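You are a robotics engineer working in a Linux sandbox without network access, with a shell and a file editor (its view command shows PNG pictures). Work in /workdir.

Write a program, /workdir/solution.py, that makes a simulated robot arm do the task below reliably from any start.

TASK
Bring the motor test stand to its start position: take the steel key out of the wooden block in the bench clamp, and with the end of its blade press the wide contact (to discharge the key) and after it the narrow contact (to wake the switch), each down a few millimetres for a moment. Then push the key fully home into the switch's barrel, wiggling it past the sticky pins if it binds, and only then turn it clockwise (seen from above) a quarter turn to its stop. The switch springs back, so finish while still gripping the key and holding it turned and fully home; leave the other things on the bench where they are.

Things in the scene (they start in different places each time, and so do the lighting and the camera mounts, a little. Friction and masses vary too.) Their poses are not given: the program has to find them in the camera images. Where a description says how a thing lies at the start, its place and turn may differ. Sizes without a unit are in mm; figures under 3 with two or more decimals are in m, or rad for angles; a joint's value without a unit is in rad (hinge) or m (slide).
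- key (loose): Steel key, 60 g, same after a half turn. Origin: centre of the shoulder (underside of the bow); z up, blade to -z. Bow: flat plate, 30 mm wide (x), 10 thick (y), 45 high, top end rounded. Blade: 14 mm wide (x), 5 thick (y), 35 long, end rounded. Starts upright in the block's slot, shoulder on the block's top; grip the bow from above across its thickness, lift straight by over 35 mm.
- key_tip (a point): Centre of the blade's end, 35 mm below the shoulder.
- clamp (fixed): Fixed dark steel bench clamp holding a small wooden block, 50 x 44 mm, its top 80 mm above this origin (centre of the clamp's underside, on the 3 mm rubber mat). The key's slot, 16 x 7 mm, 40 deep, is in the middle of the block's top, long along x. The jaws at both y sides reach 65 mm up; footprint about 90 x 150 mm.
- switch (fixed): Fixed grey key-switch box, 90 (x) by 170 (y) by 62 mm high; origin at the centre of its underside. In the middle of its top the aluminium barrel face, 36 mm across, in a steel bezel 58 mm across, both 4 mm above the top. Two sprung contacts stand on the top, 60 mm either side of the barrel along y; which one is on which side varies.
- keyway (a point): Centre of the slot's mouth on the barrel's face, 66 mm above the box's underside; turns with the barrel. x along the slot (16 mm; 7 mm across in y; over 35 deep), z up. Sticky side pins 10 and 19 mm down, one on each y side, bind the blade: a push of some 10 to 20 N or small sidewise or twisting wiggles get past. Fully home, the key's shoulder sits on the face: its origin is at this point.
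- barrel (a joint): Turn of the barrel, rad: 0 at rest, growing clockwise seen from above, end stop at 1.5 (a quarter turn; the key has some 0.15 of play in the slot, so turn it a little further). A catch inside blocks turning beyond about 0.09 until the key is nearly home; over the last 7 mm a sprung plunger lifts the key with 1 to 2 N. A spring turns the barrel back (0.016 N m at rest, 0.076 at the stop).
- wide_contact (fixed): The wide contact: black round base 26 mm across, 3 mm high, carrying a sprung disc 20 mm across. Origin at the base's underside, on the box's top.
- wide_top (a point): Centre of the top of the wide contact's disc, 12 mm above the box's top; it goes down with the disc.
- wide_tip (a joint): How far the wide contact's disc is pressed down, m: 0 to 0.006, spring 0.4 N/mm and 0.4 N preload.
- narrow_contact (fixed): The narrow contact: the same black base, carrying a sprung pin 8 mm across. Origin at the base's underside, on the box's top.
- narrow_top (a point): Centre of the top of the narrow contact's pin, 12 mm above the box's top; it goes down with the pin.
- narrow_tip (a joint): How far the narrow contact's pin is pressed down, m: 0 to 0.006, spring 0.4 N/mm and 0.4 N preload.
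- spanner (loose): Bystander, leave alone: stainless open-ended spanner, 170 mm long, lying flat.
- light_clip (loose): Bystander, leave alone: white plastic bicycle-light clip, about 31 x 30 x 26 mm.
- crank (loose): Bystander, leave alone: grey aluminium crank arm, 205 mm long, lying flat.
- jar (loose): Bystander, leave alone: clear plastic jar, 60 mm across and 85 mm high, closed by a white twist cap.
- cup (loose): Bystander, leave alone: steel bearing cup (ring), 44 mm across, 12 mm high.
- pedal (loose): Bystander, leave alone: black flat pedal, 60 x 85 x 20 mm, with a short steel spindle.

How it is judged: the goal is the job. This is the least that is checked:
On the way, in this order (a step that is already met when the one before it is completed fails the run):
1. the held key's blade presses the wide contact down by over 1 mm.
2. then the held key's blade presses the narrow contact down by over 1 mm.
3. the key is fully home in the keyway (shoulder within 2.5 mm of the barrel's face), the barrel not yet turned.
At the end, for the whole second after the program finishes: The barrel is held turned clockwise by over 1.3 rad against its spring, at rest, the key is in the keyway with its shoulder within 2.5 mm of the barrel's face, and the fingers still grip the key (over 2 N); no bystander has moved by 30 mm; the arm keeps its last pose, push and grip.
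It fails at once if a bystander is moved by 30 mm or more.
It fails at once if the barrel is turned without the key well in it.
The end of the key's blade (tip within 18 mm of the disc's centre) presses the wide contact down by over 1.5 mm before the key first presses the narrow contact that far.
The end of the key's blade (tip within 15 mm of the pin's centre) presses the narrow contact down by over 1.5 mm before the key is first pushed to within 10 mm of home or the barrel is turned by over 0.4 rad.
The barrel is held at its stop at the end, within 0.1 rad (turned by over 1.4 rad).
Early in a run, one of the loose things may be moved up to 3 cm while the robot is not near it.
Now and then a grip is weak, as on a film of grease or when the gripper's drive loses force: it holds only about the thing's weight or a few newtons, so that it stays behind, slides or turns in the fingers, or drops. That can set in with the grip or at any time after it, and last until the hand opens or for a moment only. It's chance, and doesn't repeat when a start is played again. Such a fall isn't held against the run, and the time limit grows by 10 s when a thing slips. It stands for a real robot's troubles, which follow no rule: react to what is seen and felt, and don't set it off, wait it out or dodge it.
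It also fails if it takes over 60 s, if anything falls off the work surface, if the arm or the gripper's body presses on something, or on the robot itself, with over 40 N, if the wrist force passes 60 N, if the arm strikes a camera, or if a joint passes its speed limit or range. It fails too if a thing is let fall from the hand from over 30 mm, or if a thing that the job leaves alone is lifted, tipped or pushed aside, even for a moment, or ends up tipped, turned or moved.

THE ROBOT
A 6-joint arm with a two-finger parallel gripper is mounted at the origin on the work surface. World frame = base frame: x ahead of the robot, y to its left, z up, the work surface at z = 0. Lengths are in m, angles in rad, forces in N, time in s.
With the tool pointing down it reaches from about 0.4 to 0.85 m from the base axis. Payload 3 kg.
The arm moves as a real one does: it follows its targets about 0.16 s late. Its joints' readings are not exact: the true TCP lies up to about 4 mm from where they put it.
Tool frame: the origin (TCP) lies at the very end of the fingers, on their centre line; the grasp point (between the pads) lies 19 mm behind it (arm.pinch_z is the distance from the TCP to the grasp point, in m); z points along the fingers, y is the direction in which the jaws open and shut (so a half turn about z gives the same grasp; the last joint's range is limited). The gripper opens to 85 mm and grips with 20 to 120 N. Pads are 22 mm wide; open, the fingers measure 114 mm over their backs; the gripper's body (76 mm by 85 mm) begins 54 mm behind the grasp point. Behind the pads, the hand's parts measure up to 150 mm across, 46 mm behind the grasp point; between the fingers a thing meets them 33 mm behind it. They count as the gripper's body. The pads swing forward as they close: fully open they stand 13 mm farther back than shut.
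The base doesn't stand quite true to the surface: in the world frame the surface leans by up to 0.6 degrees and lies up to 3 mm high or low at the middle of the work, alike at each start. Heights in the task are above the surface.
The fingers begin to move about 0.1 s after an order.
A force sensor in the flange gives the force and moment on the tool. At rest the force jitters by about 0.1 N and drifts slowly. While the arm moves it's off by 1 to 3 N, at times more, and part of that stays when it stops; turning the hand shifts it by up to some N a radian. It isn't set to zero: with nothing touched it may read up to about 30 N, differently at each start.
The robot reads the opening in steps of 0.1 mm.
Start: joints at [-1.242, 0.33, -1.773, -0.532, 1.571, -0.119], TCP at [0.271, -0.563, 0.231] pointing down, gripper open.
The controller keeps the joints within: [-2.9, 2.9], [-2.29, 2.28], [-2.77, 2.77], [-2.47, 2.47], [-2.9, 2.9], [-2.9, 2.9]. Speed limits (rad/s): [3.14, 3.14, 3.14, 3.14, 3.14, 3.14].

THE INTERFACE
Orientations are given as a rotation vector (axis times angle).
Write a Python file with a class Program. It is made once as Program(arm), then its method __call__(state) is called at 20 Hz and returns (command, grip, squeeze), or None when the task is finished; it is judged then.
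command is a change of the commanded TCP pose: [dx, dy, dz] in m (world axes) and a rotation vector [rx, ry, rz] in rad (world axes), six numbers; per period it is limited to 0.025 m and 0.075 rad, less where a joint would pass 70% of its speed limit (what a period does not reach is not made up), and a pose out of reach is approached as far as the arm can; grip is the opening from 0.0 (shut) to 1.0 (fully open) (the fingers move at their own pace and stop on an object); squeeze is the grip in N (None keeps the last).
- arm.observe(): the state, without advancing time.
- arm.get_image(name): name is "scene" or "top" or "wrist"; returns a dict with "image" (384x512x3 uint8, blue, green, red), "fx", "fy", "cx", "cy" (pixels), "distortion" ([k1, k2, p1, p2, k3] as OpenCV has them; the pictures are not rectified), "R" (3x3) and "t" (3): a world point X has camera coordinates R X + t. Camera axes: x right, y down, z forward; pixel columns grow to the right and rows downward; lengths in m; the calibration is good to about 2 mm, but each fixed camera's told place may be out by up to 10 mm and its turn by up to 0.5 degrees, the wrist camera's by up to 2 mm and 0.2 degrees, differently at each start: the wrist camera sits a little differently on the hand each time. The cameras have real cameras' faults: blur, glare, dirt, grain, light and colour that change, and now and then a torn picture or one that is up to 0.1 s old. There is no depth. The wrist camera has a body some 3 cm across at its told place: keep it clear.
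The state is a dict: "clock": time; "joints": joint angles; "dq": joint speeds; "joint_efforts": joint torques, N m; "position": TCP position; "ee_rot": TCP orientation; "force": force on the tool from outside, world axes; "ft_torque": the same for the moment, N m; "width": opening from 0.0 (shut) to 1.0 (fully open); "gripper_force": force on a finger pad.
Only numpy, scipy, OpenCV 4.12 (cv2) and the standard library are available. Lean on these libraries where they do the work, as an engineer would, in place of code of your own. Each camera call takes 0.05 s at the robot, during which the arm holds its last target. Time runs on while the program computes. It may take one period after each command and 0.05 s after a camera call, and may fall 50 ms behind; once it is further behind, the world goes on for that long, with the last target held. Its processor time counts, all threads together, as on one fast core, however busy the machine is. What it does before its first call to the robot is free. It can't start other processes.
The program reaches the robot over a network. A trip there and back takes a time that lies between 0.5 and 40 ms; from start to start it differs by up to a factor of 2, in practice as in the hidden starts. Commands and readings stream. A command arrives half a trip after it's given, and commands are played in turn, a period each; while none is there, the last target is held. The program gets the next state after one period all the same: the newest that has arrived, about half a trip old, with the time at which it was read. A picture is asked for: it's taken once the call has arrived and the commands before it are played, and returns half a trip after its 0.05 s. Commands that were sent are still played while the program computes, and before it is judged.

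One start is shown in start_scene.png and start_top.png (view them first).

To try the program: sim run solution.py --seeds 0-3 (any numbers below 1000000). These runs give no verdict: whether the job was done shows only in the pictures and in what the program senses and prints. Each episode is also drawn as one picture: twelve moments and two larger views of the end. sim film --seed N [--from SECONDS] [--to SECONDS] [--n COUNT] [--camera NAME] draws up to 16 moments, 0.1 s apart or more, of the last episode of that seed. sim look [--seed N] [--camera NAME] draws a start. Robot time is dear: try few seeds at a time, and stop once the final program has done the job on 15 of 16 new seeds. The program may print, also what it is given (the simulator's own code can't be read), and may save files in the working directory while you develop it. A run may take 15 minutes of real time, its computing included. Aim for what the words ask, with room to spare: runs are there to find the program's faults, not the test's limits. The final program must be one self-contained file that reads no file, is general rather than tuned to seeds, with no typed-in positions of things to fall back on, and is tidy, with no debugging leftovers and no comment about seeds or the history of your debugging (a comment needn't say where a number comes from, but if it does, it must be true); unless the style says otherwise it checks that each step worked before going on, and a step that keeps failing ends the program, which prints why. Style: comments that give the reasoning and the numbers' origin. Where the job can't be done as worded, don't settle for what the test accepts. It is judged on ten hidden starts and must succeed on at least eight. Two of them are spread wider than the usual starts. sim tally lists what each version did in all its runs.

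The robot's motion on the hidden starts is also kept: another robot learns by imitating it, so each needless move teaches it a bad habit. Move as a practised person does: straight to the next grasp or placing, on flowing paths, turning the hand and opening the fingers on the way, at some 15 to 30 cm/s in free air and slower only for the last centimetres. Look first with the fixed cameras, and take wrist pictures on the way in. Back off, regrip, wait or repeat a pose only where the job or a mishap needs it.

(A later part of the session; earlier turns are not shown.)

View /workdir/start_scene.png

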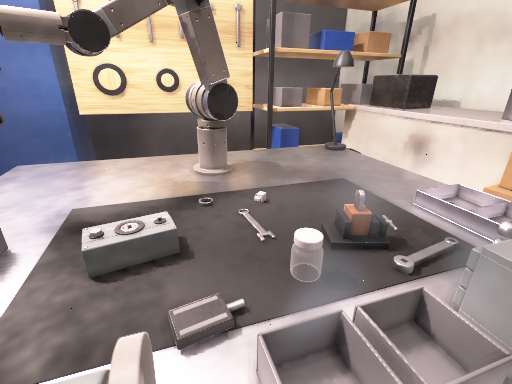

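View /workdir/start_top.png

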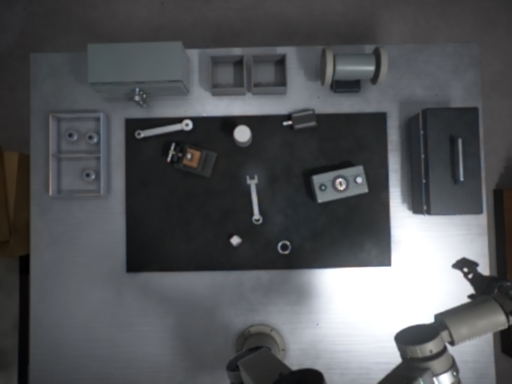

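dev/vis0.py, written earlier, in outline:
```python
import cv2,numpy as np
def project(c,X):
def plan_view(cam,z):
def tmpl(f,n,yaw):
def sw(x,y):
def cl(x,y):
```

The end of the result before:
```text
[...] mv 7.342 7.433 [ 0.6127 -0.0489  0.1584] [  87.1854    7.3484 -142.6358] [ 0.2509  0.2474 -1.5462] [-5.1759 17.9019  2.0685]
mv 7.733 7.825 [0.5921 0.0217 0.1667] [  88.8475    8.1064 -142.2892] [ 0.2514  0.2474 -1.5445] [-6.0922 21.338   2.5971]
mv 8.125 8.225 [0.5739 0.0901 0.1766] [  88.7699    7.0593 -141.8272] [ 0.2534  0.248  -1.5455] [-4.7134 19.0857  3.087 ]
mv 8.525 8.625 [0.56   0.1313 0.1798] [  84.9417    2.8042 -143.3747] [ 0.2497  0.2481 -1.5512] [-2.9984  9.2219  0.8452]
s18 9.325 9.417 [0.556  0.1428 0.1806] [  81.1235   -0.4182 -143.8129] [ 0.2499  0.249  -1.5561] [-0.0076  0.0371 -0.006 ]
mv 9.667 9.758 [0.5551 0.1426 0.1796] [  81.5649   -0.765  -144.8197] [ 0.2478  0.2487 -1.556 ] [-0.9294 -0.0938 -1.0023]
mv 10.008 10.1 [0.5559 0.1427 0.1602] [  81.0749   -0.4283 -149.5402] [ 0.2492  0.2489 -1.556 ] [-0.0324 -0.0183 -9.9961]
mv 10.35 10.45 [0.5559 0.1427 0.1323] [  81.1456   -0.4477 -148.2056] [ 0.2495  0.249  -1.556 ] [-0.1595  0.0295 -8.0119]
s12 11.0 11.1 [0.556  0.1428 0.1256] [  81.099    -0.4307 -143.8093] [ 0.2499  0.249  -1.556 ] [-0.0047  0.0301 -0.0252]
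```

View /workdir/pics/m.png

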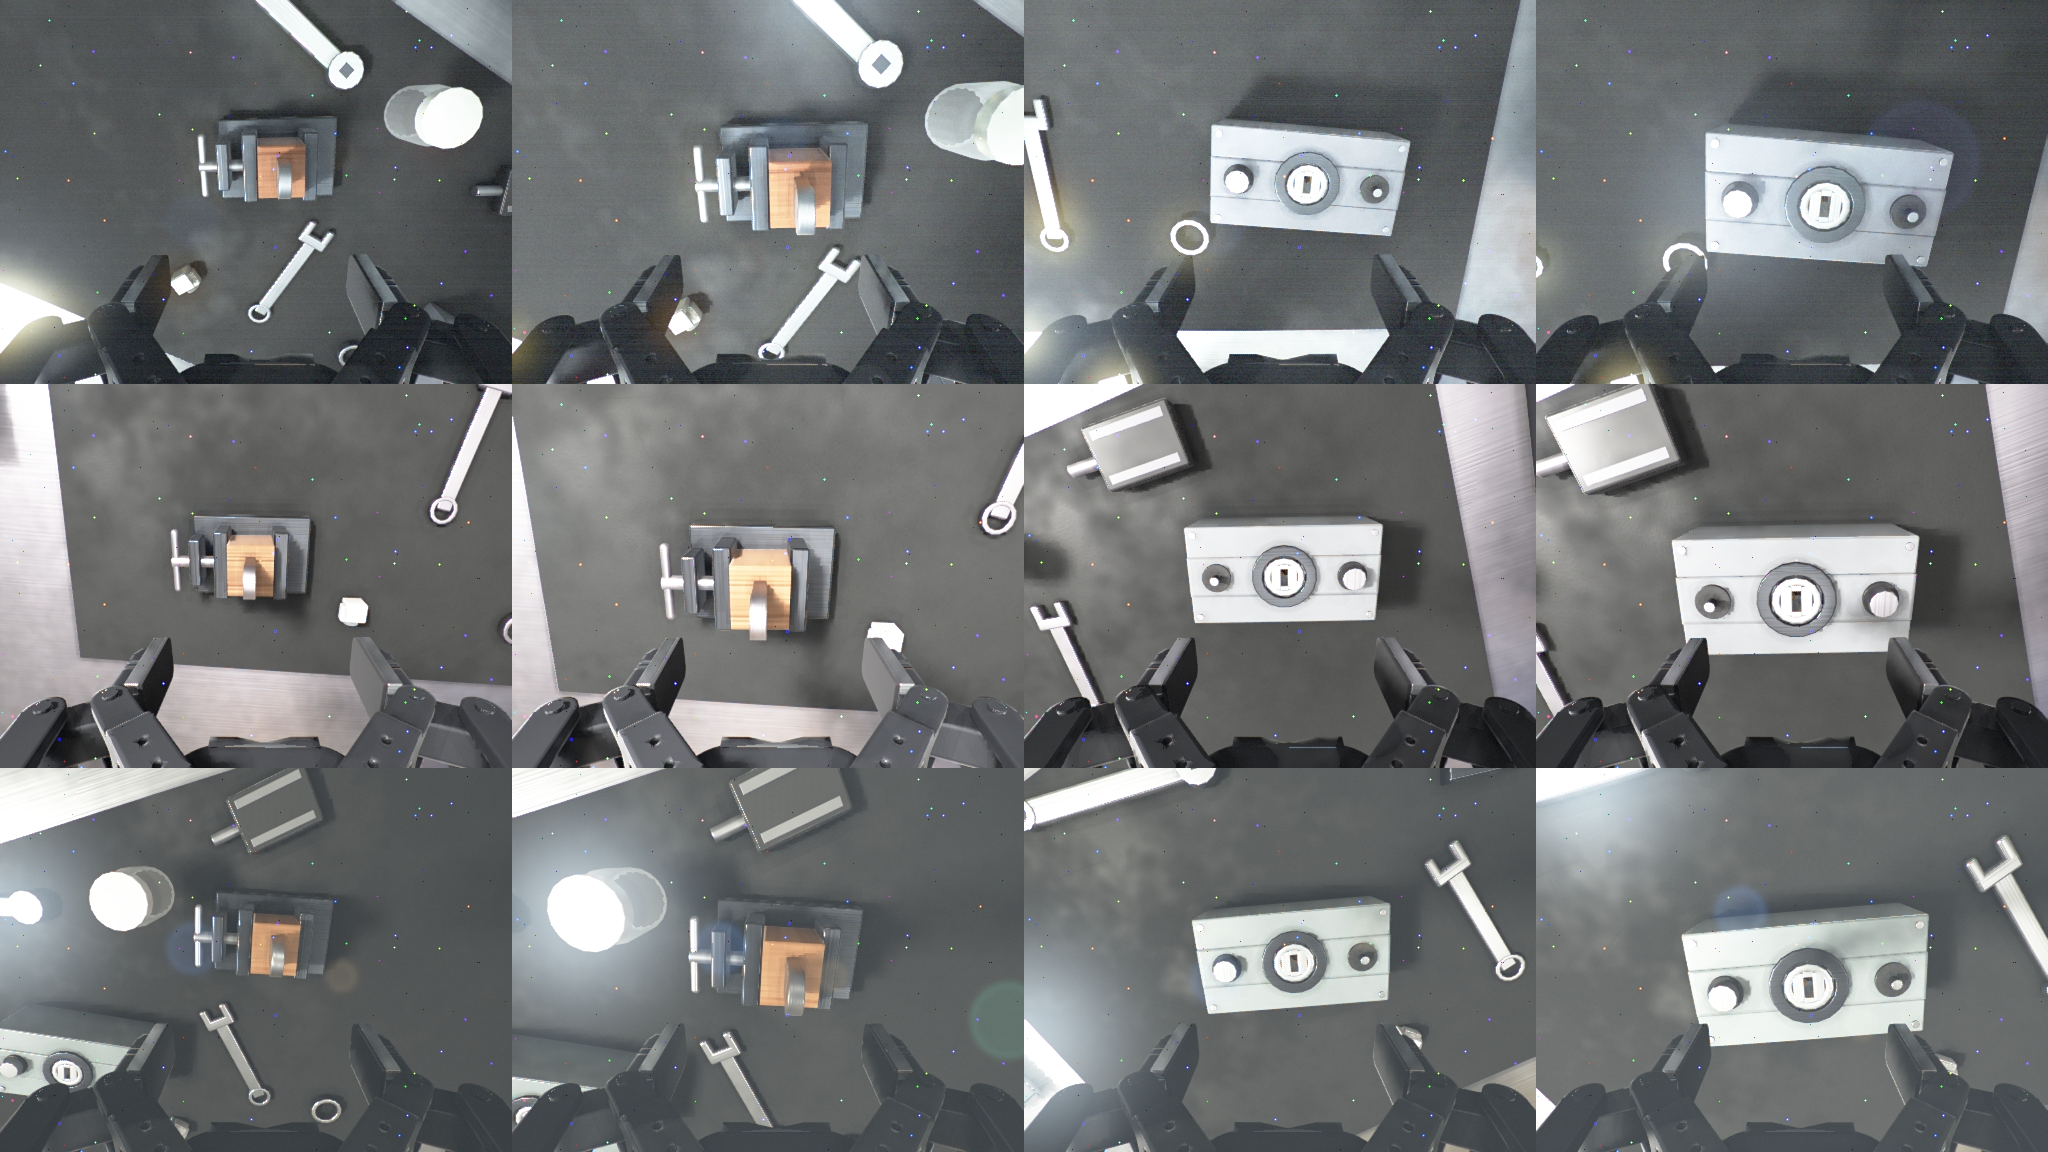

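```bash
cd /workdir; python3 -c "
import cv2,numpy as np,pickle,glob
rows=[]
for f in sorted(glob.glob('data/s_*')):
    log,ims=pickle.load(open(f,'rb'))
    d={c['tag']:c['image'] for c in ims[1:]}
    rows.append(cv2.resize(np.hstack([d['k15'][130:270,200:340],d['s12'][130:270,160:420]]),None,fx=4,fy=4,interpolation=cv2.INTER_CUBIC))
cv2.imwrite('pics/m.png',np.vstack(rows))
np.set_printoptions(precision=2,suppress=True,linewidth=200)
for st,p in log[::3]: print(round(st['clock'],2),(st['position']-p[:3])*1000,st['force'],st['ft_torque'])
"
```

View /workdir/pics/m.png

View /workdir/pics/film_4_1.png

```text
0.0 [-0.02 -0.02  0.  ] [ -0.33  -2.85 -11.78] [ 0.08 -0.17  0.04]
0.23 [-1.   -1.17 -0.01] [ -0.49  -2.85 -11.86] [ 0.1  -0.15  0.05]
0.47 [-4.82 -5.88  0.19] [ -0.26  -2.76 -11.68] [ 0.09 -0.18  0.02]
0.62 [-11.86 -13.95   0.91] [  0.08  -2.76 -11.59] [ 0.06 -0.15  0.05]
0.87 [-13.56 -16.53   0.83] [ -0.19  -3.3  -11.8 ] [ 0.11 -0.17  0.04]
1.02 [-25.38 -30.99   1.28] [ -0.57  -3.98 -11.15] [ 0.05 -0.14  0.03]
1.26 [-23.71 -29.54   1.32] [  0.57  -2.58 -12.14] [ 0.18 -0.24  0.04]
1.41 [-39.37 -48.37   1.78] [ -0.66  -4.83 -12.87] [ 0.06 -0.12  0.03]
1.65 [-32.29 -40.22   1.61] [  0.51  -1.45 -11.88] [ 0.21 -0.23  0.03]
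1.8 [-48.76 -59.98   2.05] [ -1.25  -3.81 -11.94] [ 0.07 -0.1   0.04]
2.05 [-34.95 -43.58   1.67] [  1.34  -1.84 -11.76] [ 0.24 -0.23  0.03]
2.2 [-50.59 -62.15   2.5 ] [ -1.27  -2.81 -12.65] [ 0.09 -0.11  0.01]
2.45 [-35.67 -39.44   2.31] [  0.78  -0.69 -12.04] [ 0.25 -0.22  0.04]
2.6 [-46.37 -53.69   3.25] [ -0.57  -3.26 -11.33] [ 0.12 -0.07  0.03]
2.84 [-28.05 -33.81   4.31] [  0.79  -1.16 -13.04] [ 0.27 -0.15  0.04]
2.99 [-32.9  -39.85   3.57] [ -0.07  -3.35 -11.58] [ 0.13 -0.07  0.  ]
3.23 [-17.2  -20.87   2.69] [  0.63  -2.45 -11.9 ] [ 0.26 -0.13  0.01]
3.38 [-17.11 -20.9    1.93] [ -0.4   -2.41 -11.64] [ 0.17 -0.07  0.01]
3.62 [-6.32 -7.9   0.94] [ -0.06  -2.24 -11.85] [ 0.22 -0.08  0.02]
3.77 [-4.07 -5.19  0.76] [ -0.75  -1.6  -11.34] [ 0.18 -0.06 -0.  ]
4.03 [-0.4  -0.73  0.59] [ -0.1   -2.23 -12.08] [ 0.18 -0.06  0.01]
4.17 [-0.05 -0.33  0.58] [ -0.14  -2.28 -11.51] [ 0.17 -0.07  0.01]
4.33 [ 0.   -0.32  0.6 ] [  0.01  -2.23 -11.56] [ 0.17 -0.07  0.  ]
4.47 [ 0.02 -0.27  0.59] [ -0.01  -2.07 -11.36] [ 0.17 -0.06  0.03]
4.72 [-0.   -0.26  3.97] [  0.12  -2.17 -11.26] [ 0.16 -0.07  0.01]
4.97 [ 0.6  -0.43 16.88] [ -0.56  -2.07 -12.16] [ 0.18 -0.07  0.  ]
5.12 [ 1.32 -0.63 35.02] [ -0.49  -2.29 -11.46] [ 0.19 -0.07  0.01]
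5.36 [ 0.52 -0.4  25.81] [ -0.78  -1.49 -12.01] [ 0.18 -0.07 -0.01]
5.51 [ 0.62 -0.42 19.11] [ -1.39  -1.84 -11.88] [ 0.18 -0.08  0.01]
5.75 [ 0.16 -0.28  2.83] [ -0.17  -2.29 -11.67] [ 0.17 -0.07  0.  ]
5.9 [ 0.13 -0.3   1.08] [ -0.49  -1.76 -11.3 ] [ 0.18 -0.08  0.02]
6.05 [ 0.07 -0.27  0.71] [ -0.7   -1.6  -11.21] [ 0.18 -0.08  0.  ]
6.3 [ 0.04 -0.28  0.59] [ -0.06  -1.76 -11.51] [ 0.16 -0.06  0.01]
6.45 [ 0.69 -2.54  0.34] [ -0.29  -1.79 -11.24] [ 0.19 -0.07 -0.  ]
6.7 [ 1.94 -8.25 -2.47] [  0.2   -1.83 -12.27] [ 0.21 -0.04  0.  ]
6.85 [  5.47 -21.36  -5.86] [  0.37  -2.31 -11.93] [ 0.15 -0.08  0.01]
7.09 [  7.37 -25.26  -3.71] [ -0.43  -1.3  -11.51] [ 0.22 -0.04  0.02]
7.24 [ 13.09 -44.86  -5.06] [  0.08  -3.13 -11.6 ] [ 0.14 -0.08  0.  ]
7.48 [ 11.42 -37.89  -4.03] [ -0.59  -0.89 -11.94] [ 0.28 -0.04  0.01]
7.63 [ 16.38 -55.58  -6.04] [  0.19  -3.08 -12.29] [ 0.12 -0.12  0.  ]
7.88 [ 11.67 -38.01  -3.76] [ -1.08  -1.52 -11.57] [ 0.27 -0.06  0.01]
8.03 [ 14.62 -47.43  -4.38] [ -0.37  -2.73 -11.55] [ 0.13 -0.11  0.01]
8.28 [  9.58 -24.26   0.07] [ -0.63  -1.32 -11.37] [ 0.27 -0.06  0.02]
8.43 [  8.5  -24.59  -1.07] [  0.86  -3.21 -11.9 ] [ 0.16 -0.1   0.03]
8.68 [ 2.62 -7.53  0.13] [ -0.08  -1.26 -11.68] [ 0.19 -0.1   0.  ]
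8.82 [ 1.28 -3.79  0.36] [  0.2   -2.71 -11.78] [ 0.16 -0.1   0.03]
8.97 [ 0.33 -1.06  0.55] [  0.38  -2.25 -12.  ] [ 0.18 -0.11  0.02]
9.12 [ 0.08 -0.34  0.59] [  0.15  -2.43 -11.96] [ 0.17 -0.1   0.03]
9.28 [ 0.03 -0.26  0.56] [  0.19  -2.51 -12.02] [ 0.19 -0.12  0.03]
9.52 [-0.   -0.28  1.43] [ -0.21  -2.45 -11.73] [ 0.17 -0.1   0.02]
9.67 [ 0.01 -0.26 10.48] [ -0.15  -2.36 -11.87] [ 0.15 -0.11  0.01]
9.91 [-0.41 -0.3  24.77] [ -0.08  -2.93 -11.57] [ 0.17 -0.1   0.03]
10.15 [-0.3  -0.29 20.04] [ -0.67  -2.38 -12.74] [ 0.16 -0.11  0.01]
10.3 [ 0.05 -0.25 18.79] [  0.5   -2.51 -11.71] [ 0.16 -0.11  0.03]
10.55 [-0.15 -0.29  3.03] [ -0.12  -2.19 -11.93] [ 0.17 -0.1   0.01]
10.7 [ 0.   -0.27  1.1 ] [  0.55  -1.65 -11.66] [ 0.15 -0.1   0.02]
10.85 [ 0.03 -0.25  0.69] [  0.21  -2.35 -11.65] [ 0.17 -0.1   0.03]
11.0 [ 0.05 -0.27  0.62] [  0.26  -2.27 -11.72] [ 0.15 -0.11  0.04]
```

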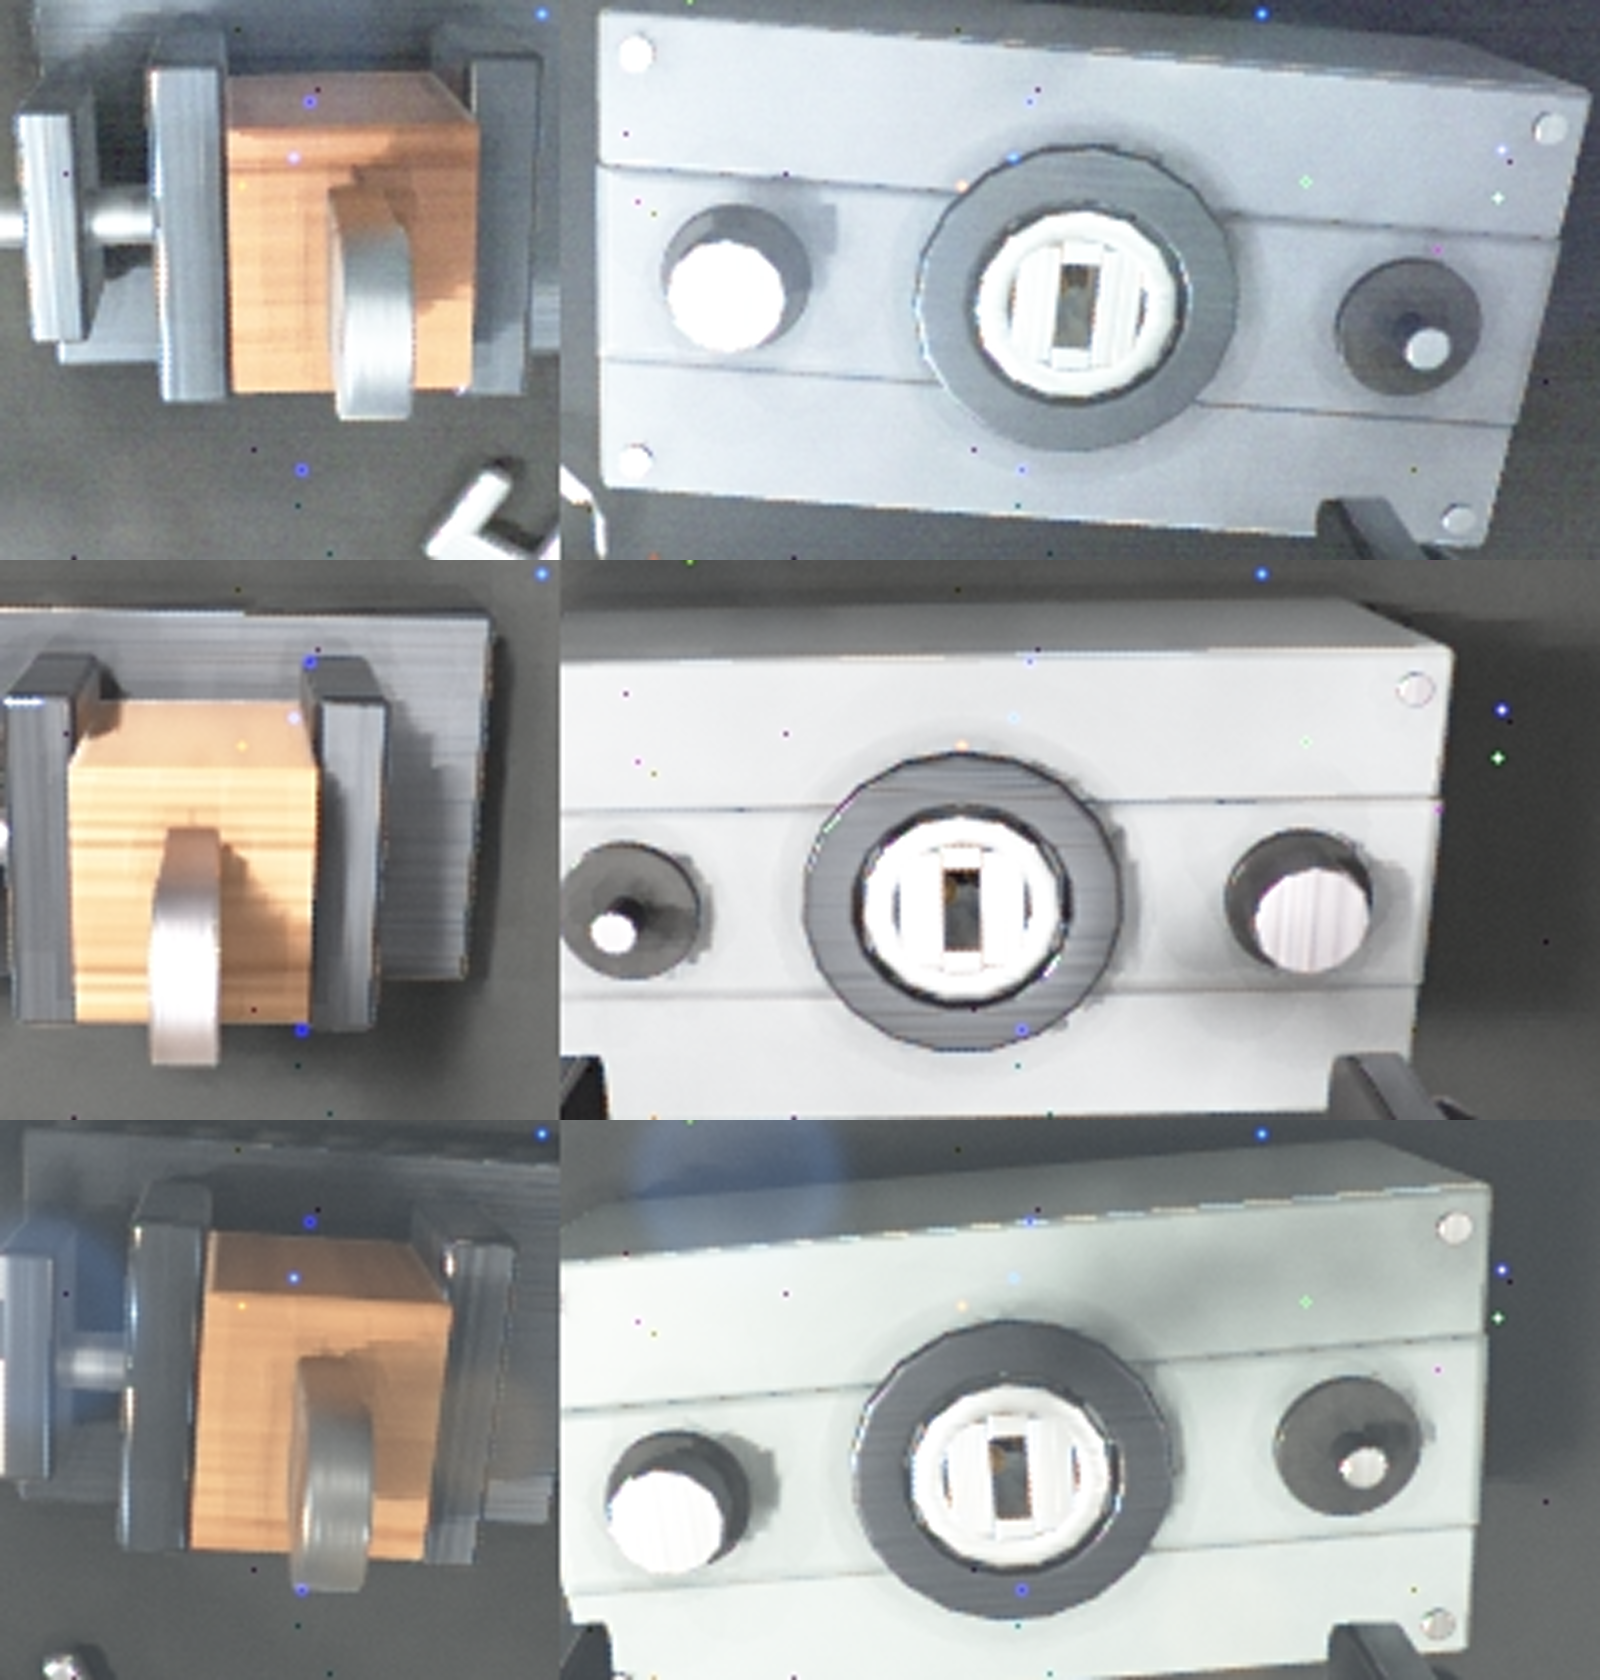

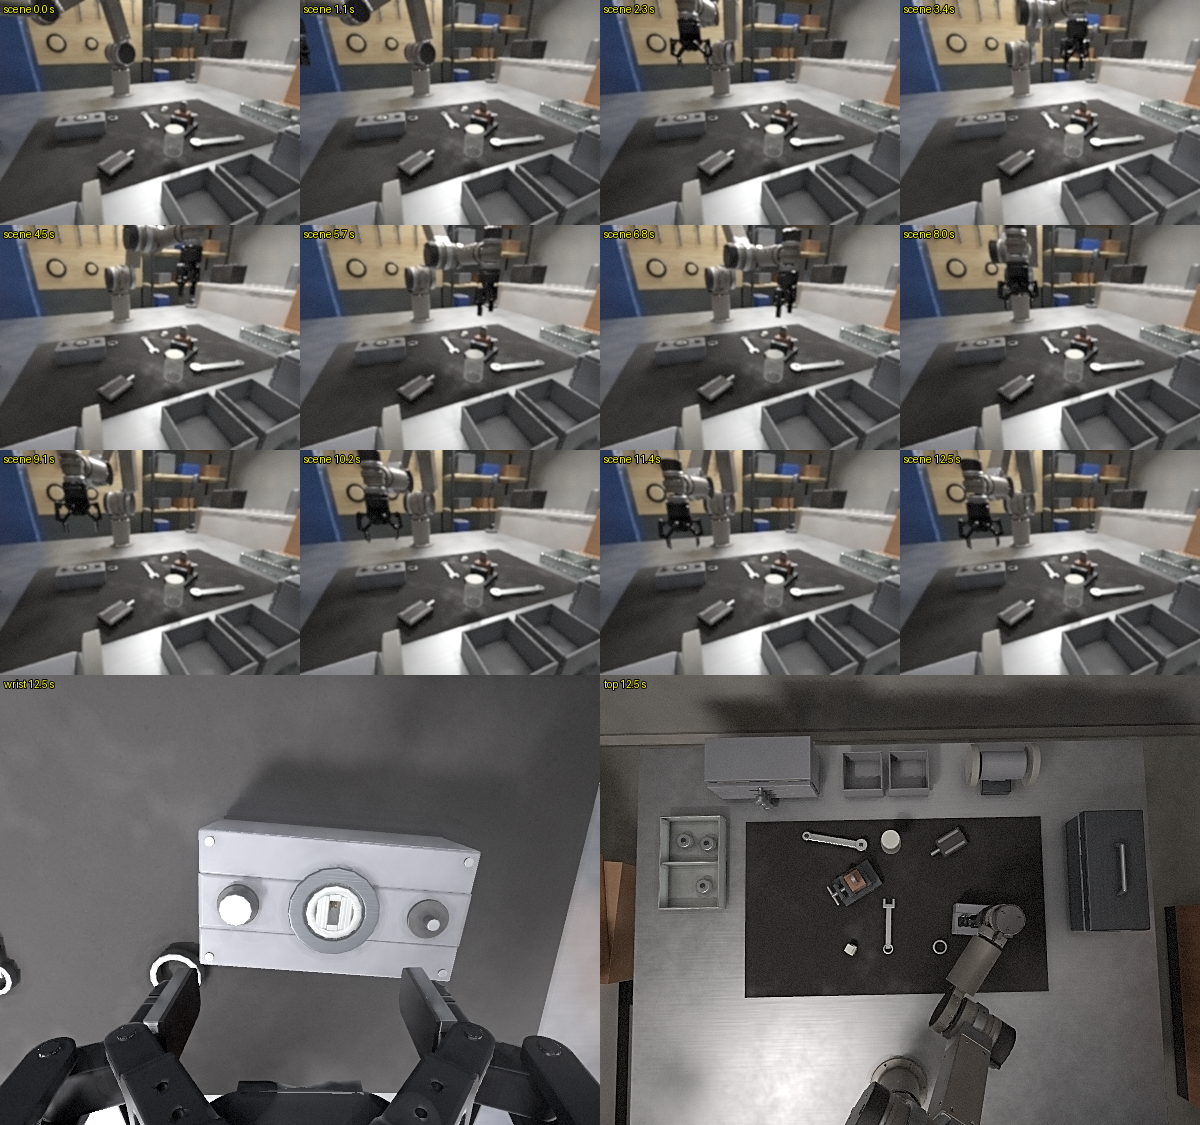

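```bash
cd /workdir; cat > dev/vis1.py <<'E'
import cv2,numpy as np
MM=1e-3
def project(c,X):
    p=X@c['R'].T+c['t']; x=p[...,0]/p[...,2]; y=p[...,1]/p[...,2]; k1,k2,p1,p2,k3=c['distortion']; r=x*x+y*y; g=1+r*(k1+r*(k2+r*k3))
    return np.stack([c['fx']*(x*g+2*p1*x*y+p2*(r+2*x*x))+c['cx'],c['fy']*(y*g+p1*(r+2*y*y)+2*p2*x*y)+c['cy']],-1)
def rz(a):
    c,s=np.cos(a),np.sin(a); return np.array([[c,-s,0],[s,c,0],[0,0,1.]])
def place(pose,P): return P@rz(pose[3]).T+pose[:3]
def line(a,b,n,inward):
    u=(np.arange(n)[:,None]+.5)/n
    return np.hstack([(np.array(a)*(1-u)+np.array(b)*u)*MM,np.tile(inward,(n,1))])
def rect(hx,hy,z,nx,ny,sign,trim=1):
    return np.vstack([line((s*hx,-hy+trim,z),(s*hx,hy-trim,z),ny,(-s*sign,0,0)) for s in(1,-1)]+[line((-hx+trim,s*hy,z),(hx-trim,s*hy,z),nx,(0,-s*sign,0)) for s in(1,-1)])
def ring(y,r,z,n,sign,wall=0,eye=None):
    a=np.arange(n)*2*np.pi/n; out=np.c_[np.cos(a),np.sin(a),0*a]; P=(out*r+(0,y,z))*MM
    if wall: P[:,2]-=wall*MM*(((eye-P)*out).sum(1)>0)
    return np.hstack([P,-sign*out])
def switch_edges(eye):
    return np.vstack([rect(45,85,-4,24,36,1,4),ring(0,29,0,48,-1,4,eye),ring(0,18,0,32,1),rect(8,3.5,0,12,4,-1),ring(60,13,-1,20,-1,3,eye),ring(-60,13,-1,20,-1,3,eye)])
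def block_edges(eye):
    E=[line((-25,-20,0),(-25,20,0),30,(1,0,0))]
    for s in(1,-1):
        z=-15 if s*eye[1]>.022 else 0
        E.append(line((-23,s*22,z),(23,s*22,z),30,(0,-s,0)))
    return np.vstack(E)
def find_edges(cam,img,P,N,reach):
    uv=project(cam,P); tang=np.cross(N,(0,0,1.)); t=project(cam,P+tang*MM)-uv
    n=np.c_[t[:,1],-t[:,0]]; n/=np.linalg.norm(n,axis=1)[:,None]
    n*=np.sign(((project(cam,P+N*MM)-uv)*n).sum(1))[:,None]
    s=np.arange(-reach-1,reach+1.01,.5)
    m=(uv[:,None]+n[:,None]*s[None,:,None]).astype(np.float32)
    prof=cv2.remap(img,m,None,cv2.INTER_LINEAR,borderMode=cv2.BORDER_REPLICATE)
    g=prof[:,2:]-prof[:,:-2]
    k=np.argmax(g[:,1:-1]*np.exp(-.5*(s[2:-2]/reach)**2),1)+1; i=np.arange(len(k))
    a,b,c=g[i,k-1],g[i,k],g[i,k+1]
    off=s[k+1]+.5*np.clip(.5*(a-c)/np.minimum(a-2*b+c,-1e-6),-1,1)
    return uv+n*off[:,None],n,b
def fit(cam,img,edges,pose,reaches=(8,4,2.5),zs=.01):
    pose=np.array(pose,float); z0=pose[2]; C=-cam['R'].T@cam['t']
    for reach in reaches:
        E=edges((C-pose[:3])@rz(pose[3])); P=E[:,:3]
        q,n,g=find_edges(cam,img,place(pose,P),E[:,3:]@rz(pose[3]).T,reach)
        w0=np.clip(g/np.percentile(g,60),0,1)
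        res=lambda p:((project(cam,place(p,P))-q)*n).sum(1)
        r0=res(pose); J=np.stack([(res(pose+d)-r0)/1e-4 for d in np.eye(4)*1e-4],1)
        d=np.zeros(4)
        for sc in (reach,reach/2,reach/4,reach/5):
            r=r0+J@d; w=w0/(1+(r/sc)**2)**2
            H=J.T@(J*w[:,None]); b=-J.T@(w*r0); H[2,2]+=1/zs**2; b[2]+=(z0-pose[2])/zs**2
            d=np.linalg.solve(H+np.eye(4)*1e-6,b)
        pose+=d
    r=r0+J@d
    return pose,np.mean((abs(r)<1)&(w0>.25)),r,q
def grey(im): return cv2.GaussianBlur(cv2.cvtColor(cv2.medianBlur(im,3),cv2.COLOR_BGR2GRAY).astype(np.float32),(0,0),.7)
def orange(im):
    f=cv2.medianBlur(im,3).astype(np.float32); return cv2.GaussianBlur(f[...,2]-f[...,0],(0,0),.7)
E
cat > dev/t1.py <<'E'
import sys,pickle,glob,time; sys.path.insert(0,'dev')
from vis1 import *
import vis0
np.set_printoptions(precision=2,suppress=True,linewidth=200)
out=[]
for f in sorted(glob.glob('data/s_*')):
    log,ims=pickle.load(open(f,'rb'))
    k,w=vis0.coarse(ims[0]); tags=[c.get('tag') for c in ims]; row=[]
    for tag,p,ed,ch,rng in(('k22',(k[0],k[1],.083,k[2]),block_edges,orange,range(-3,6)),('s18',(w[0],w[1],.069,w[2]),switch_edges,grey,range(-2,5))):
        i=tags.index(tag)
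        p0,*_=fit(ims[i],ch(ims[i]['image']),ed,p,(30,20,12,8,4,2.5),.002)
        for j in rng:
            c=ims[i+j]; t=time.process_time()
            p1,ok,r,q=fit(c,ch(c['image']),ed,p0,(12,8,4,2.5))
            print(c['tag'],p1*1000,round(ok,2),round(time.process_time()-t,3),(c['after']['position']-c['before']['position'])*1e4, np.array([np.median(x) for x in np.split(r,[120,168,200,232])]) if len(r)>200 else '')
            if j==4:
                im=cv2.resize(c['image'],None,fx=3,fy=3,interpolation=cv2.INTER_CUBIC)
                for u,e in zip(q,r): cv2.circle(im,tuple(int(v) for v in u*3+1.5),2,(0,255,0) if abs(e)<1 else (0,0,255),-1)
                row.append(im[330:830,420:1320])
    out.append(np.hstack(row))
cv2.imwrite('pics/m.png',np.vstack(out))
E
python3 dev/t1.py
```

View /workdir/pics/m.png

```text
mv [609.6  112.59  83.05 558.66] 1.0 0.004 [105.56 224.94  -2.08] 
mv [612.07 112.73  87.51 551.32] 0.99 0.004 [ 55.4  114.05  -7.19] 
mv [612.31 112.88  86.58 549.46] 0.9 0.004 [11.87 24.97 -1.13] 
k22 [612.5  113.06  86.72 548.59] 0.9 0.004 [ 0.16 -0.08  0.19] 
mv [612.62 113.11  87.02 550.85] 0.89 0.004 [ -1.77  -0.13 -19.22] 
mv [612.36 112.87  86.02 545.96] 0.84 0.004 [  -0.9    -0.16 -121.53] 
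mv [612.23 112.94  85.59 549.48] 0.78 0.004 [ -2.21  -0.35 -92.32] 
k15 [612.46 113.03  85.16 544.04] 0.76 0.004 [-0.5  -0.15 -1.07] 
mv [612.42 113.11  85.44 552.47] 0.73 0.004 [-13.15  -1.47 -13.13] 
mv [ 487.1  -262.79   64.98  -79.46] 0.77 0.006 [ -92.11 -257.79    8.21] [ 0.02  0.27 -0.69  0.63  0.02]
mv [ 486.5  -262.03   65.16  -79.22] 0.9 0.006 [ -33.99 -132.29   23.21] [-0.03  0.33 -0.57  0.69 -0.06]
s18 [ 486.14 -261.96   64.88  -79.65] 0.87 0.006 [ 0.09  0.24 -1.35] [-0.02  0.24 -0.64  0.32 -0.1 ]
mv [ 486.1  -261.94   64.79  -79.69] 0.88 0.006 [ -2.84   1.85 -19.34] [-0.04  0.28 -0.63  0.2  -0.12]
mv [ 486.03 -261.97   64.73  -79.41] 0.88 0.006 [ -2.06   1.52 -97.24] [-0.04  0.35 -0.62  0.32 -0.13]
mv [ 486.13 -261.97   64.86  -79.04] 0.82 0.006 [ -1.86   1.63 -77.98] [-0.05  0.43 -0.78  0.2  -0.02]
s12 [ 486.04 -262.07   64.56  -79.34] 0.79 0.006 [-0.41  0.39 -0.51] [-0.05  0.42 -0.78  0.1  -0.02]
mv [432.   240.78  72.66  71.7 ] 0.68 0.004 [ 60.86 277.84  -1.71] 
mv [438.76 233.64  89.95  71.51] 0.89 0.004 [ 35.79 141.82  -0.69] 
mv [439.37 233.88  90.34  71.68] 0.91 0.004 [ 6.87 27.62 -0.76] 
k22 [438.2  234.08  86.03  70.46] 0.9 0.004 [0.23 0.01 0.32] 
mv [438.28 234.05  87.05  74.84] 0.87 0.003 [18.77  6.21 -0.8 ] 
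mv [439.07 234.12  87.84  78.19] 0.9 0.003 [   0.61   -0.16 -131.4 ] 
mv [438.62 234.06  86.47  75.88] 0.9 0.003 [ -1.45  -0.11 -90.78] 
k15 [439.03 234.08  86.89  70.98] 0.89 0.004 [-0.41  0.09 -0.36] 
mv [439.04 234.08  87.01  65.37] 0.89 0.005 [-2.79 -6.65 -4.95] 
mv [ 609.11 -274.21   66.71 -332.69] 0.65 0.006 [ 121.9  -360.57   22.58] [ 0.13  0.71 -0.57  1.36  0.59]
mv [ 607.74 -274.46   65.79 -330.51] 0.89 0.007 [  57.32 -177.1    10.22] [ 0.03  0.18 -0.64  0.76  0.32]
s18 [ 607.01 -274.63   65.24 -329.21] 0.9 0.006 [ 0.45 -0.14 -0.18] [-0.    0.3  -0.79  0.41  0.05]
mv [ 607.   -274.63   65.23 -329.41] 0.9 0.007 [ -2.33   1.11 -17.26] [ 0.02  0.25 -0.83  0.37  0.05]
mv [ 606.98 -274.65   65.27 -329.25] 0.9 0.006 [  -5.72    3.52 -112.83] [ 0.02  0.25 -0.82  0.25  0.09]
mv [ 607.05 -274.72   65.37 -328.95] 0.81 0.006 [ -2.9    1.8  -79.42] [ 0.03  0.42 -0.82  0.26  0.3 ]
s12 [ 607.02 -274.73   65.25 -328.89] 0.79 0.006 [-0.05  0.11  0.01] [ 0.04  0.38 -0.82  0.41  0.17]
mv [ 629.96 -134.43   80.76 -318.38] 1.0 0.004 [119.27 144.93  -3.52] 
mv [ 633.02 -136.38   88.62 -324.47] 0.89 0.004 [60.43 73.45 -3.76] 
mv [ 631.99 -135.85   84.41 -322.78] 0.9 0.004 [13.12 16.32 -0.86] 
k22 [ 632.03 -135.87   83.9  -323.88] 0.9 0.004 [-0.05  0.05 -0.06] 
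mv [ 632.15 -135.91   84.24 -323.82] 0.9 0.004 [ -1.51   0.55 -20.13] 
mv [ 632.4  -135.86   84.52 -323.42] 0.9 0.004 [  -1.93    0.37 -123.2 ] 
mv [ 632.09 -135.73   83.26 -323.63] 0.89 0.004 [ -2.42   0.84 -93.27] 
k15 [ 632.19 -135.65   83.1  -322.58] 0.89 0.004 [-0.25  0.14 -0.32] 
mv [ 632.07 -135.62   83.07 -324.42] 0.89 0.004 [-6.2  13.98 -8.9 ] 
mv [ 547.01  136.12   66.25 -434.54] 0.85 0.006 [-47.13 190.86  30.87] [ 0.    0.55 -0.55  0.46  0.19]
mv [ 547.54  136.44   66.09 -436.01] 0.91 0.006 [-29.98  92.22   8.45] [-0.01  0.58 -0.68  0.43  0.27]
s18 [ 547.7   136.59   65.81 -435.87] 0.89 0.006 [-0.08  0.37 -0.06] [-0.01  0.53 -0.74  0.37  0.18]
mv [ 547.66  136.59   65.78 -436.14] 0.89 0.006 [ -9.29  -0.94 -10.02] [ 0.    0.53 -0.71  0.38  0.14]
mv [ 547.72  136.63   65.94 -436.01] 0.89 0.006 [ -0.32  -0.18 -99.96] [-0.01  0.56 -0.67  0.29  0.16]
mv [ 547.76  136.7    65.94 -436.05] 0.86 0.006 [ -1.59   0.3  -80.12] [ 0.03  0.63 -0.86  0.3   0.17]
s12 [ 547.64  136.75   65.67 -436.55] 0.82 0.006 [-0.05  0.3  -0.25] [ 0.06  0.62 -0.76  0.27  0.28]
```

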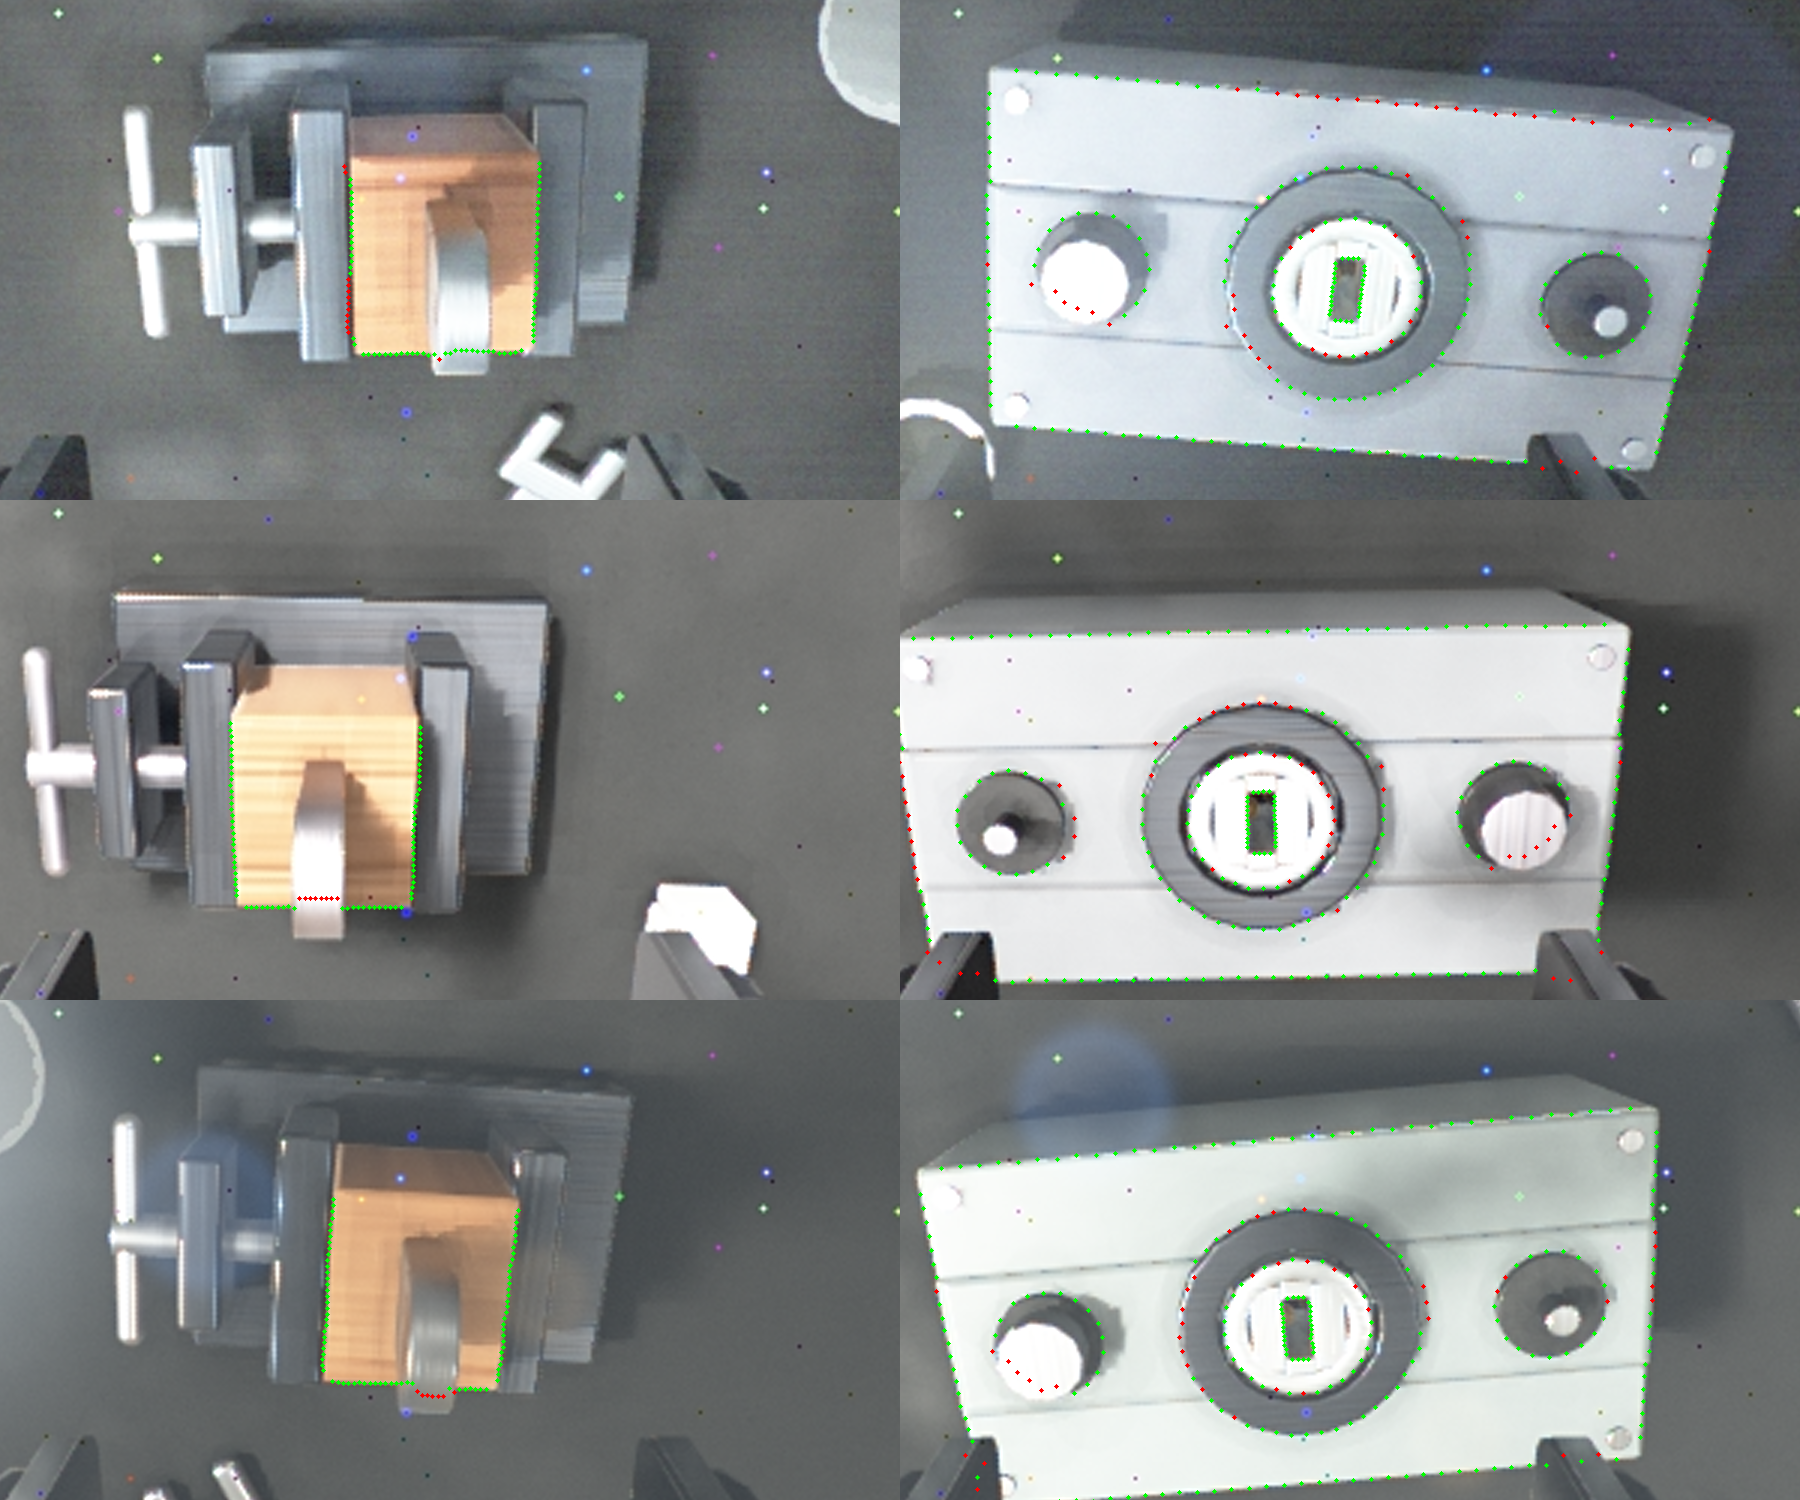

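```bash
cd /workdir; cat dev/vis0.py dev/vis1.py > dev/proto.py; cat >> dev/proto.py <<'E'
import pickle,time
from scipy.spatial.transform import Rotation as Rot
def ramp(u,a):
    u=min(max(u,0),1)
    if u>.5: return 1-ramp(1-u,a)
    v=1/(1-a)
    return v*(u/2-a/(2*np.pi)*np.sin(np.pi*u/a)) if u<a else v*(u-a/2)
class Program:
    def __init__(s,arm):
        s.arm=arm; s.g=s.run(); s.log=[]; s.ims=[]; s.grip=1.; s.sq=60; s.strokes=[]; s.tag=''
    def __call__(s,st):
        s.st=st; s.now=st['clock']
        c=next(s.g,None)
        if c is None:
            pickle.dump((s.log,s.ims),open('/workdir/data/p_%d.pkl'%(abs(s.key[0]*1e5)),'wb')); return None
        s.log.append((st,s.p.copy(),s.tag))
        return c,s.grip,s.sq
    def step(s,lead=0):
        want=s.goal-sum(d*(1-ramp((s.now+lead+.05-t)/T,a)) for d,t,T,a in s.strokes)
        d=want-s.p; d*=min(1,.0245/max(np.linalg.norm(d[:3]),1e-9),.07/max(abs(d[3]),1e-9)); s.p=s.p+d
        yield [d[0],d[1],d[2],0,0,d[3]]
    def move(s,goal,T,a=.5,delay=0):
        goal=np.array(goal,float); s.strokes.append((goal-s.goal,s.now+delay,T,a)); s.goal=goal; return s.now+delay+T
    def until(s,t):
        while s.now<t: yield from s.step()
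    def pic(s):
        yield from s.step(.05)
        c=s.arm.get_image('wrist'); c['st']=s.arm.observe(); s.now=c['st']['clock']; c['tag']=s.tag; s.ims.append(c); return c
    def run(s):
        top=s.arm.get_image('top'); s.ims.append(top)
        k,w=coarse(top)
        R=Rot.from_rotvec(s.st['ee_rot']).as_matrix()
        s.p=np.r_[s.st['position'],np.arctan2(R[1,0],R[0,0])]; s.goal=s.p.copy()
        s.now=s.arm.observe()['clock']
        key=np.array([k[0],k[1],.083,k[2]]); up=np.array([0,0,1.,0])
        T=np.linalg.norm(key[:2]-s.p[:2])/.25+.6
        s.tag='reach'; end=s.move(key+up*.09,T,.6/T); s.grip=.5
        yield from s.until(end-.1)
        c=yield from s.pic(); key,ok,*_=fit(c,orange(c['image']),block_edges,key,(30,20,12,8,4,2.5),.001); print(key,ok)
        end=s.move(key+up*.06,.6); yield from s.until(end)
        c=yield from s.pic(); key,ok,*_=fit(c,orange(c['image']),block_edges,key,(8,4,2.5),.001); print(key,ok)
        s.key=key
        end=s.move(key+up*.008,.8); yield from s.until(end+.2)
        c=yield from s.pic()
        s.tag='close'; s.grip=0; yield from s.until(s.now+1)
        c=yield from s.pic()
        s.tag='lift'; end=s.move(s.goal+up*.065,.9); yield from s.until(end)
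        c=yield from s.pic()
        sw=np.array([w[0],w[1],.066,w[2]]); s.tag='carry'
        T=np.linalg.norm(key[:2]-sw[:2])/.25+.6
        end=s.move(sw+up*.09,T,.6/T); yield from s.until(end)
        c=yield from s.pic(); g=grey(c['image']); sw,ok,*_=fit(c,g,switch_edges,sw,(30,20,12,8,4,2.5),.002); print(sw,ok)
        b=[cv2.remap(g,project(c,place(sw,ring(y,7,8,16,1)[:,:3]))[None].astype(np.float32),None,1).mean() for y in(60,-60)]
        side=1 if b[0]>b[1] else -1
        for y in(side*.06,-side*.06):
            s.tag='hover'
            tgt=np.r_[place(sw,np.array([0,y,.008])),sw[3]]+up*.043
            end=s.move(tgt+up*.01,1.); yield from s.until(end+.3)
            c=yield from s.pic(); sw,ok,*_=fit(c,grey(c['image']),switch_edges,sw); print(sw,ok)
            s.tag='press'; f0=s.st['force'][2]
            while s.st['force'][2]-f0<4 and s.goal[2]>tgt[2]-.012:
                s.goal=s.goal-up*.0005; yield from s.step()
            print('bottom',(s.st['position'][2]-tgt[2])*1000)
            c=yield from s.pic()
            end=s.move(tgt+up*.015,.5); yield from s.until(end)
        s.tag='over'
        end=s.move(sw+up*.053,1.); yield from s.until(end+.3)
        c=yield from s.pic(); sw,ok,*_=fit(c,grey(c['image']),switch_edges,sw); print(sw,ok)
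        s.tag='insert'; f0=s.st['force'][2]
        while s.st['force'][2]-f0<20 and s.goal[2]>sw[2]-.002:
            s.goal=s.goal-up*.0005; yield from s.step()
        yield from s.until(s.now+.5)
        print('in',(s.st['position'][2]-sw[2])*1000)
        c=yield from s.pic()
E
sim run dev/proto.py --seeds 1-3; ls data
cat > dev/show.py <<'E'
import sys,pickle,cv2,numpy as np
np.set_printoptions(precision=2,suppress=True,linewidth=200)
log,ims=pickle.load(open(sys.argv[1],'rb'))
for st,p,tag in log:
    if tag in sys.argv[2:]: print(tag,round(st['clock'],2),(st['position']*1000),(st['position']-p[:3])*1000,st['force'],st['ft_torque'],round(st['width']*85,1),round(st['gripper_force'],1))
E
```

```text
seed 1: stopped at 5.21 s: the force at the wrist passed 60 N (5.21 s)
  peaks (forces smoothed over 0.04 s; joint_speed as a share of its limit): {'wrist_N': 63.01, 'joint_speed': 0.44}
  printed:
    [ 0.6114761   0.11813982  0.08305722 -0.46195949] 0.17777777777777778
    [ 0.61295107  0.11746503  0.08305811 -0.58067634] 0.2111111111111111
seed 2: ran (23.38 s)
  peaks (forces smoothed over 0.04 s; joint_speed as a share of its limit): {'wrist_N': 43.58, 'joint_speed': 0.18}
  printed:
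    [ 0.63184654 -0.13572067  0.08345882 -0.32373539] 0.9
    [ 0.63200726 -0.13590311  0.08349842 -0.32618842] 0.8888888888888888
    [ 0.54768374  0.13663846  0.06597724 -0.43577933] 0.8235294117647058
    [ 0.54842989  0.13631785  0.06618891 -0.43602361] 0.7463235294117647
    bottom 2.27572454786526
    [ 0.54738536  0.13692295  0.06597536 -0.43559053] 0.75
    bottom 1.561002325109126
    [ 0.54767291  0.13685996  0.06554147 -0.43580983] 0.6691176470588235
    in 13.040473681361908
seed 3: ran (25.59 s)
  peaks (forces smoothed over 0.04 s; joint_speed as a share of its limit): {'wrist_N': 51.65, 'joint_speed': 0.21}
  printed:
    [0.43697884 0.23412323 0.08347667 0.08823995] 0.6777777777777778
    [0.43777504 0.23415048 0.08418674 0.08107802] 0.8444444444444444
    [ 0.60708394 -0.27463988  0.06537718 -0.32969542] 0.8308823529411765
    [ 0.60639942 -0.27439867  0.0657273  -0.32993372] 0.7941176470588235
    bottom 0.4097545118156437
    [ 0.60795151 -0.2749749   0.06547833 -0.33012679] 0.7867647058823529
    bottom 0.5724281020373506
    [ 0.60708124 -0.27473973  0.06564638 -0.3298333 ] 0.7095588235294118
    in 10.959545918342986
seed 1 drawn, picture: /workdir/pics/film_7_1.png
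seed 2 drawn, picture: /workdir/pics/film_7_2.png
seed 3 drawn, picture: /workdir/pics/film_7_3.png
3 run
g_1799214465795.pkl
p_43777.pkl
p_63200.pkl
s_1799214801167.pkl
s_1799214801695.pkl
s_1799214801726.pkl
top
```

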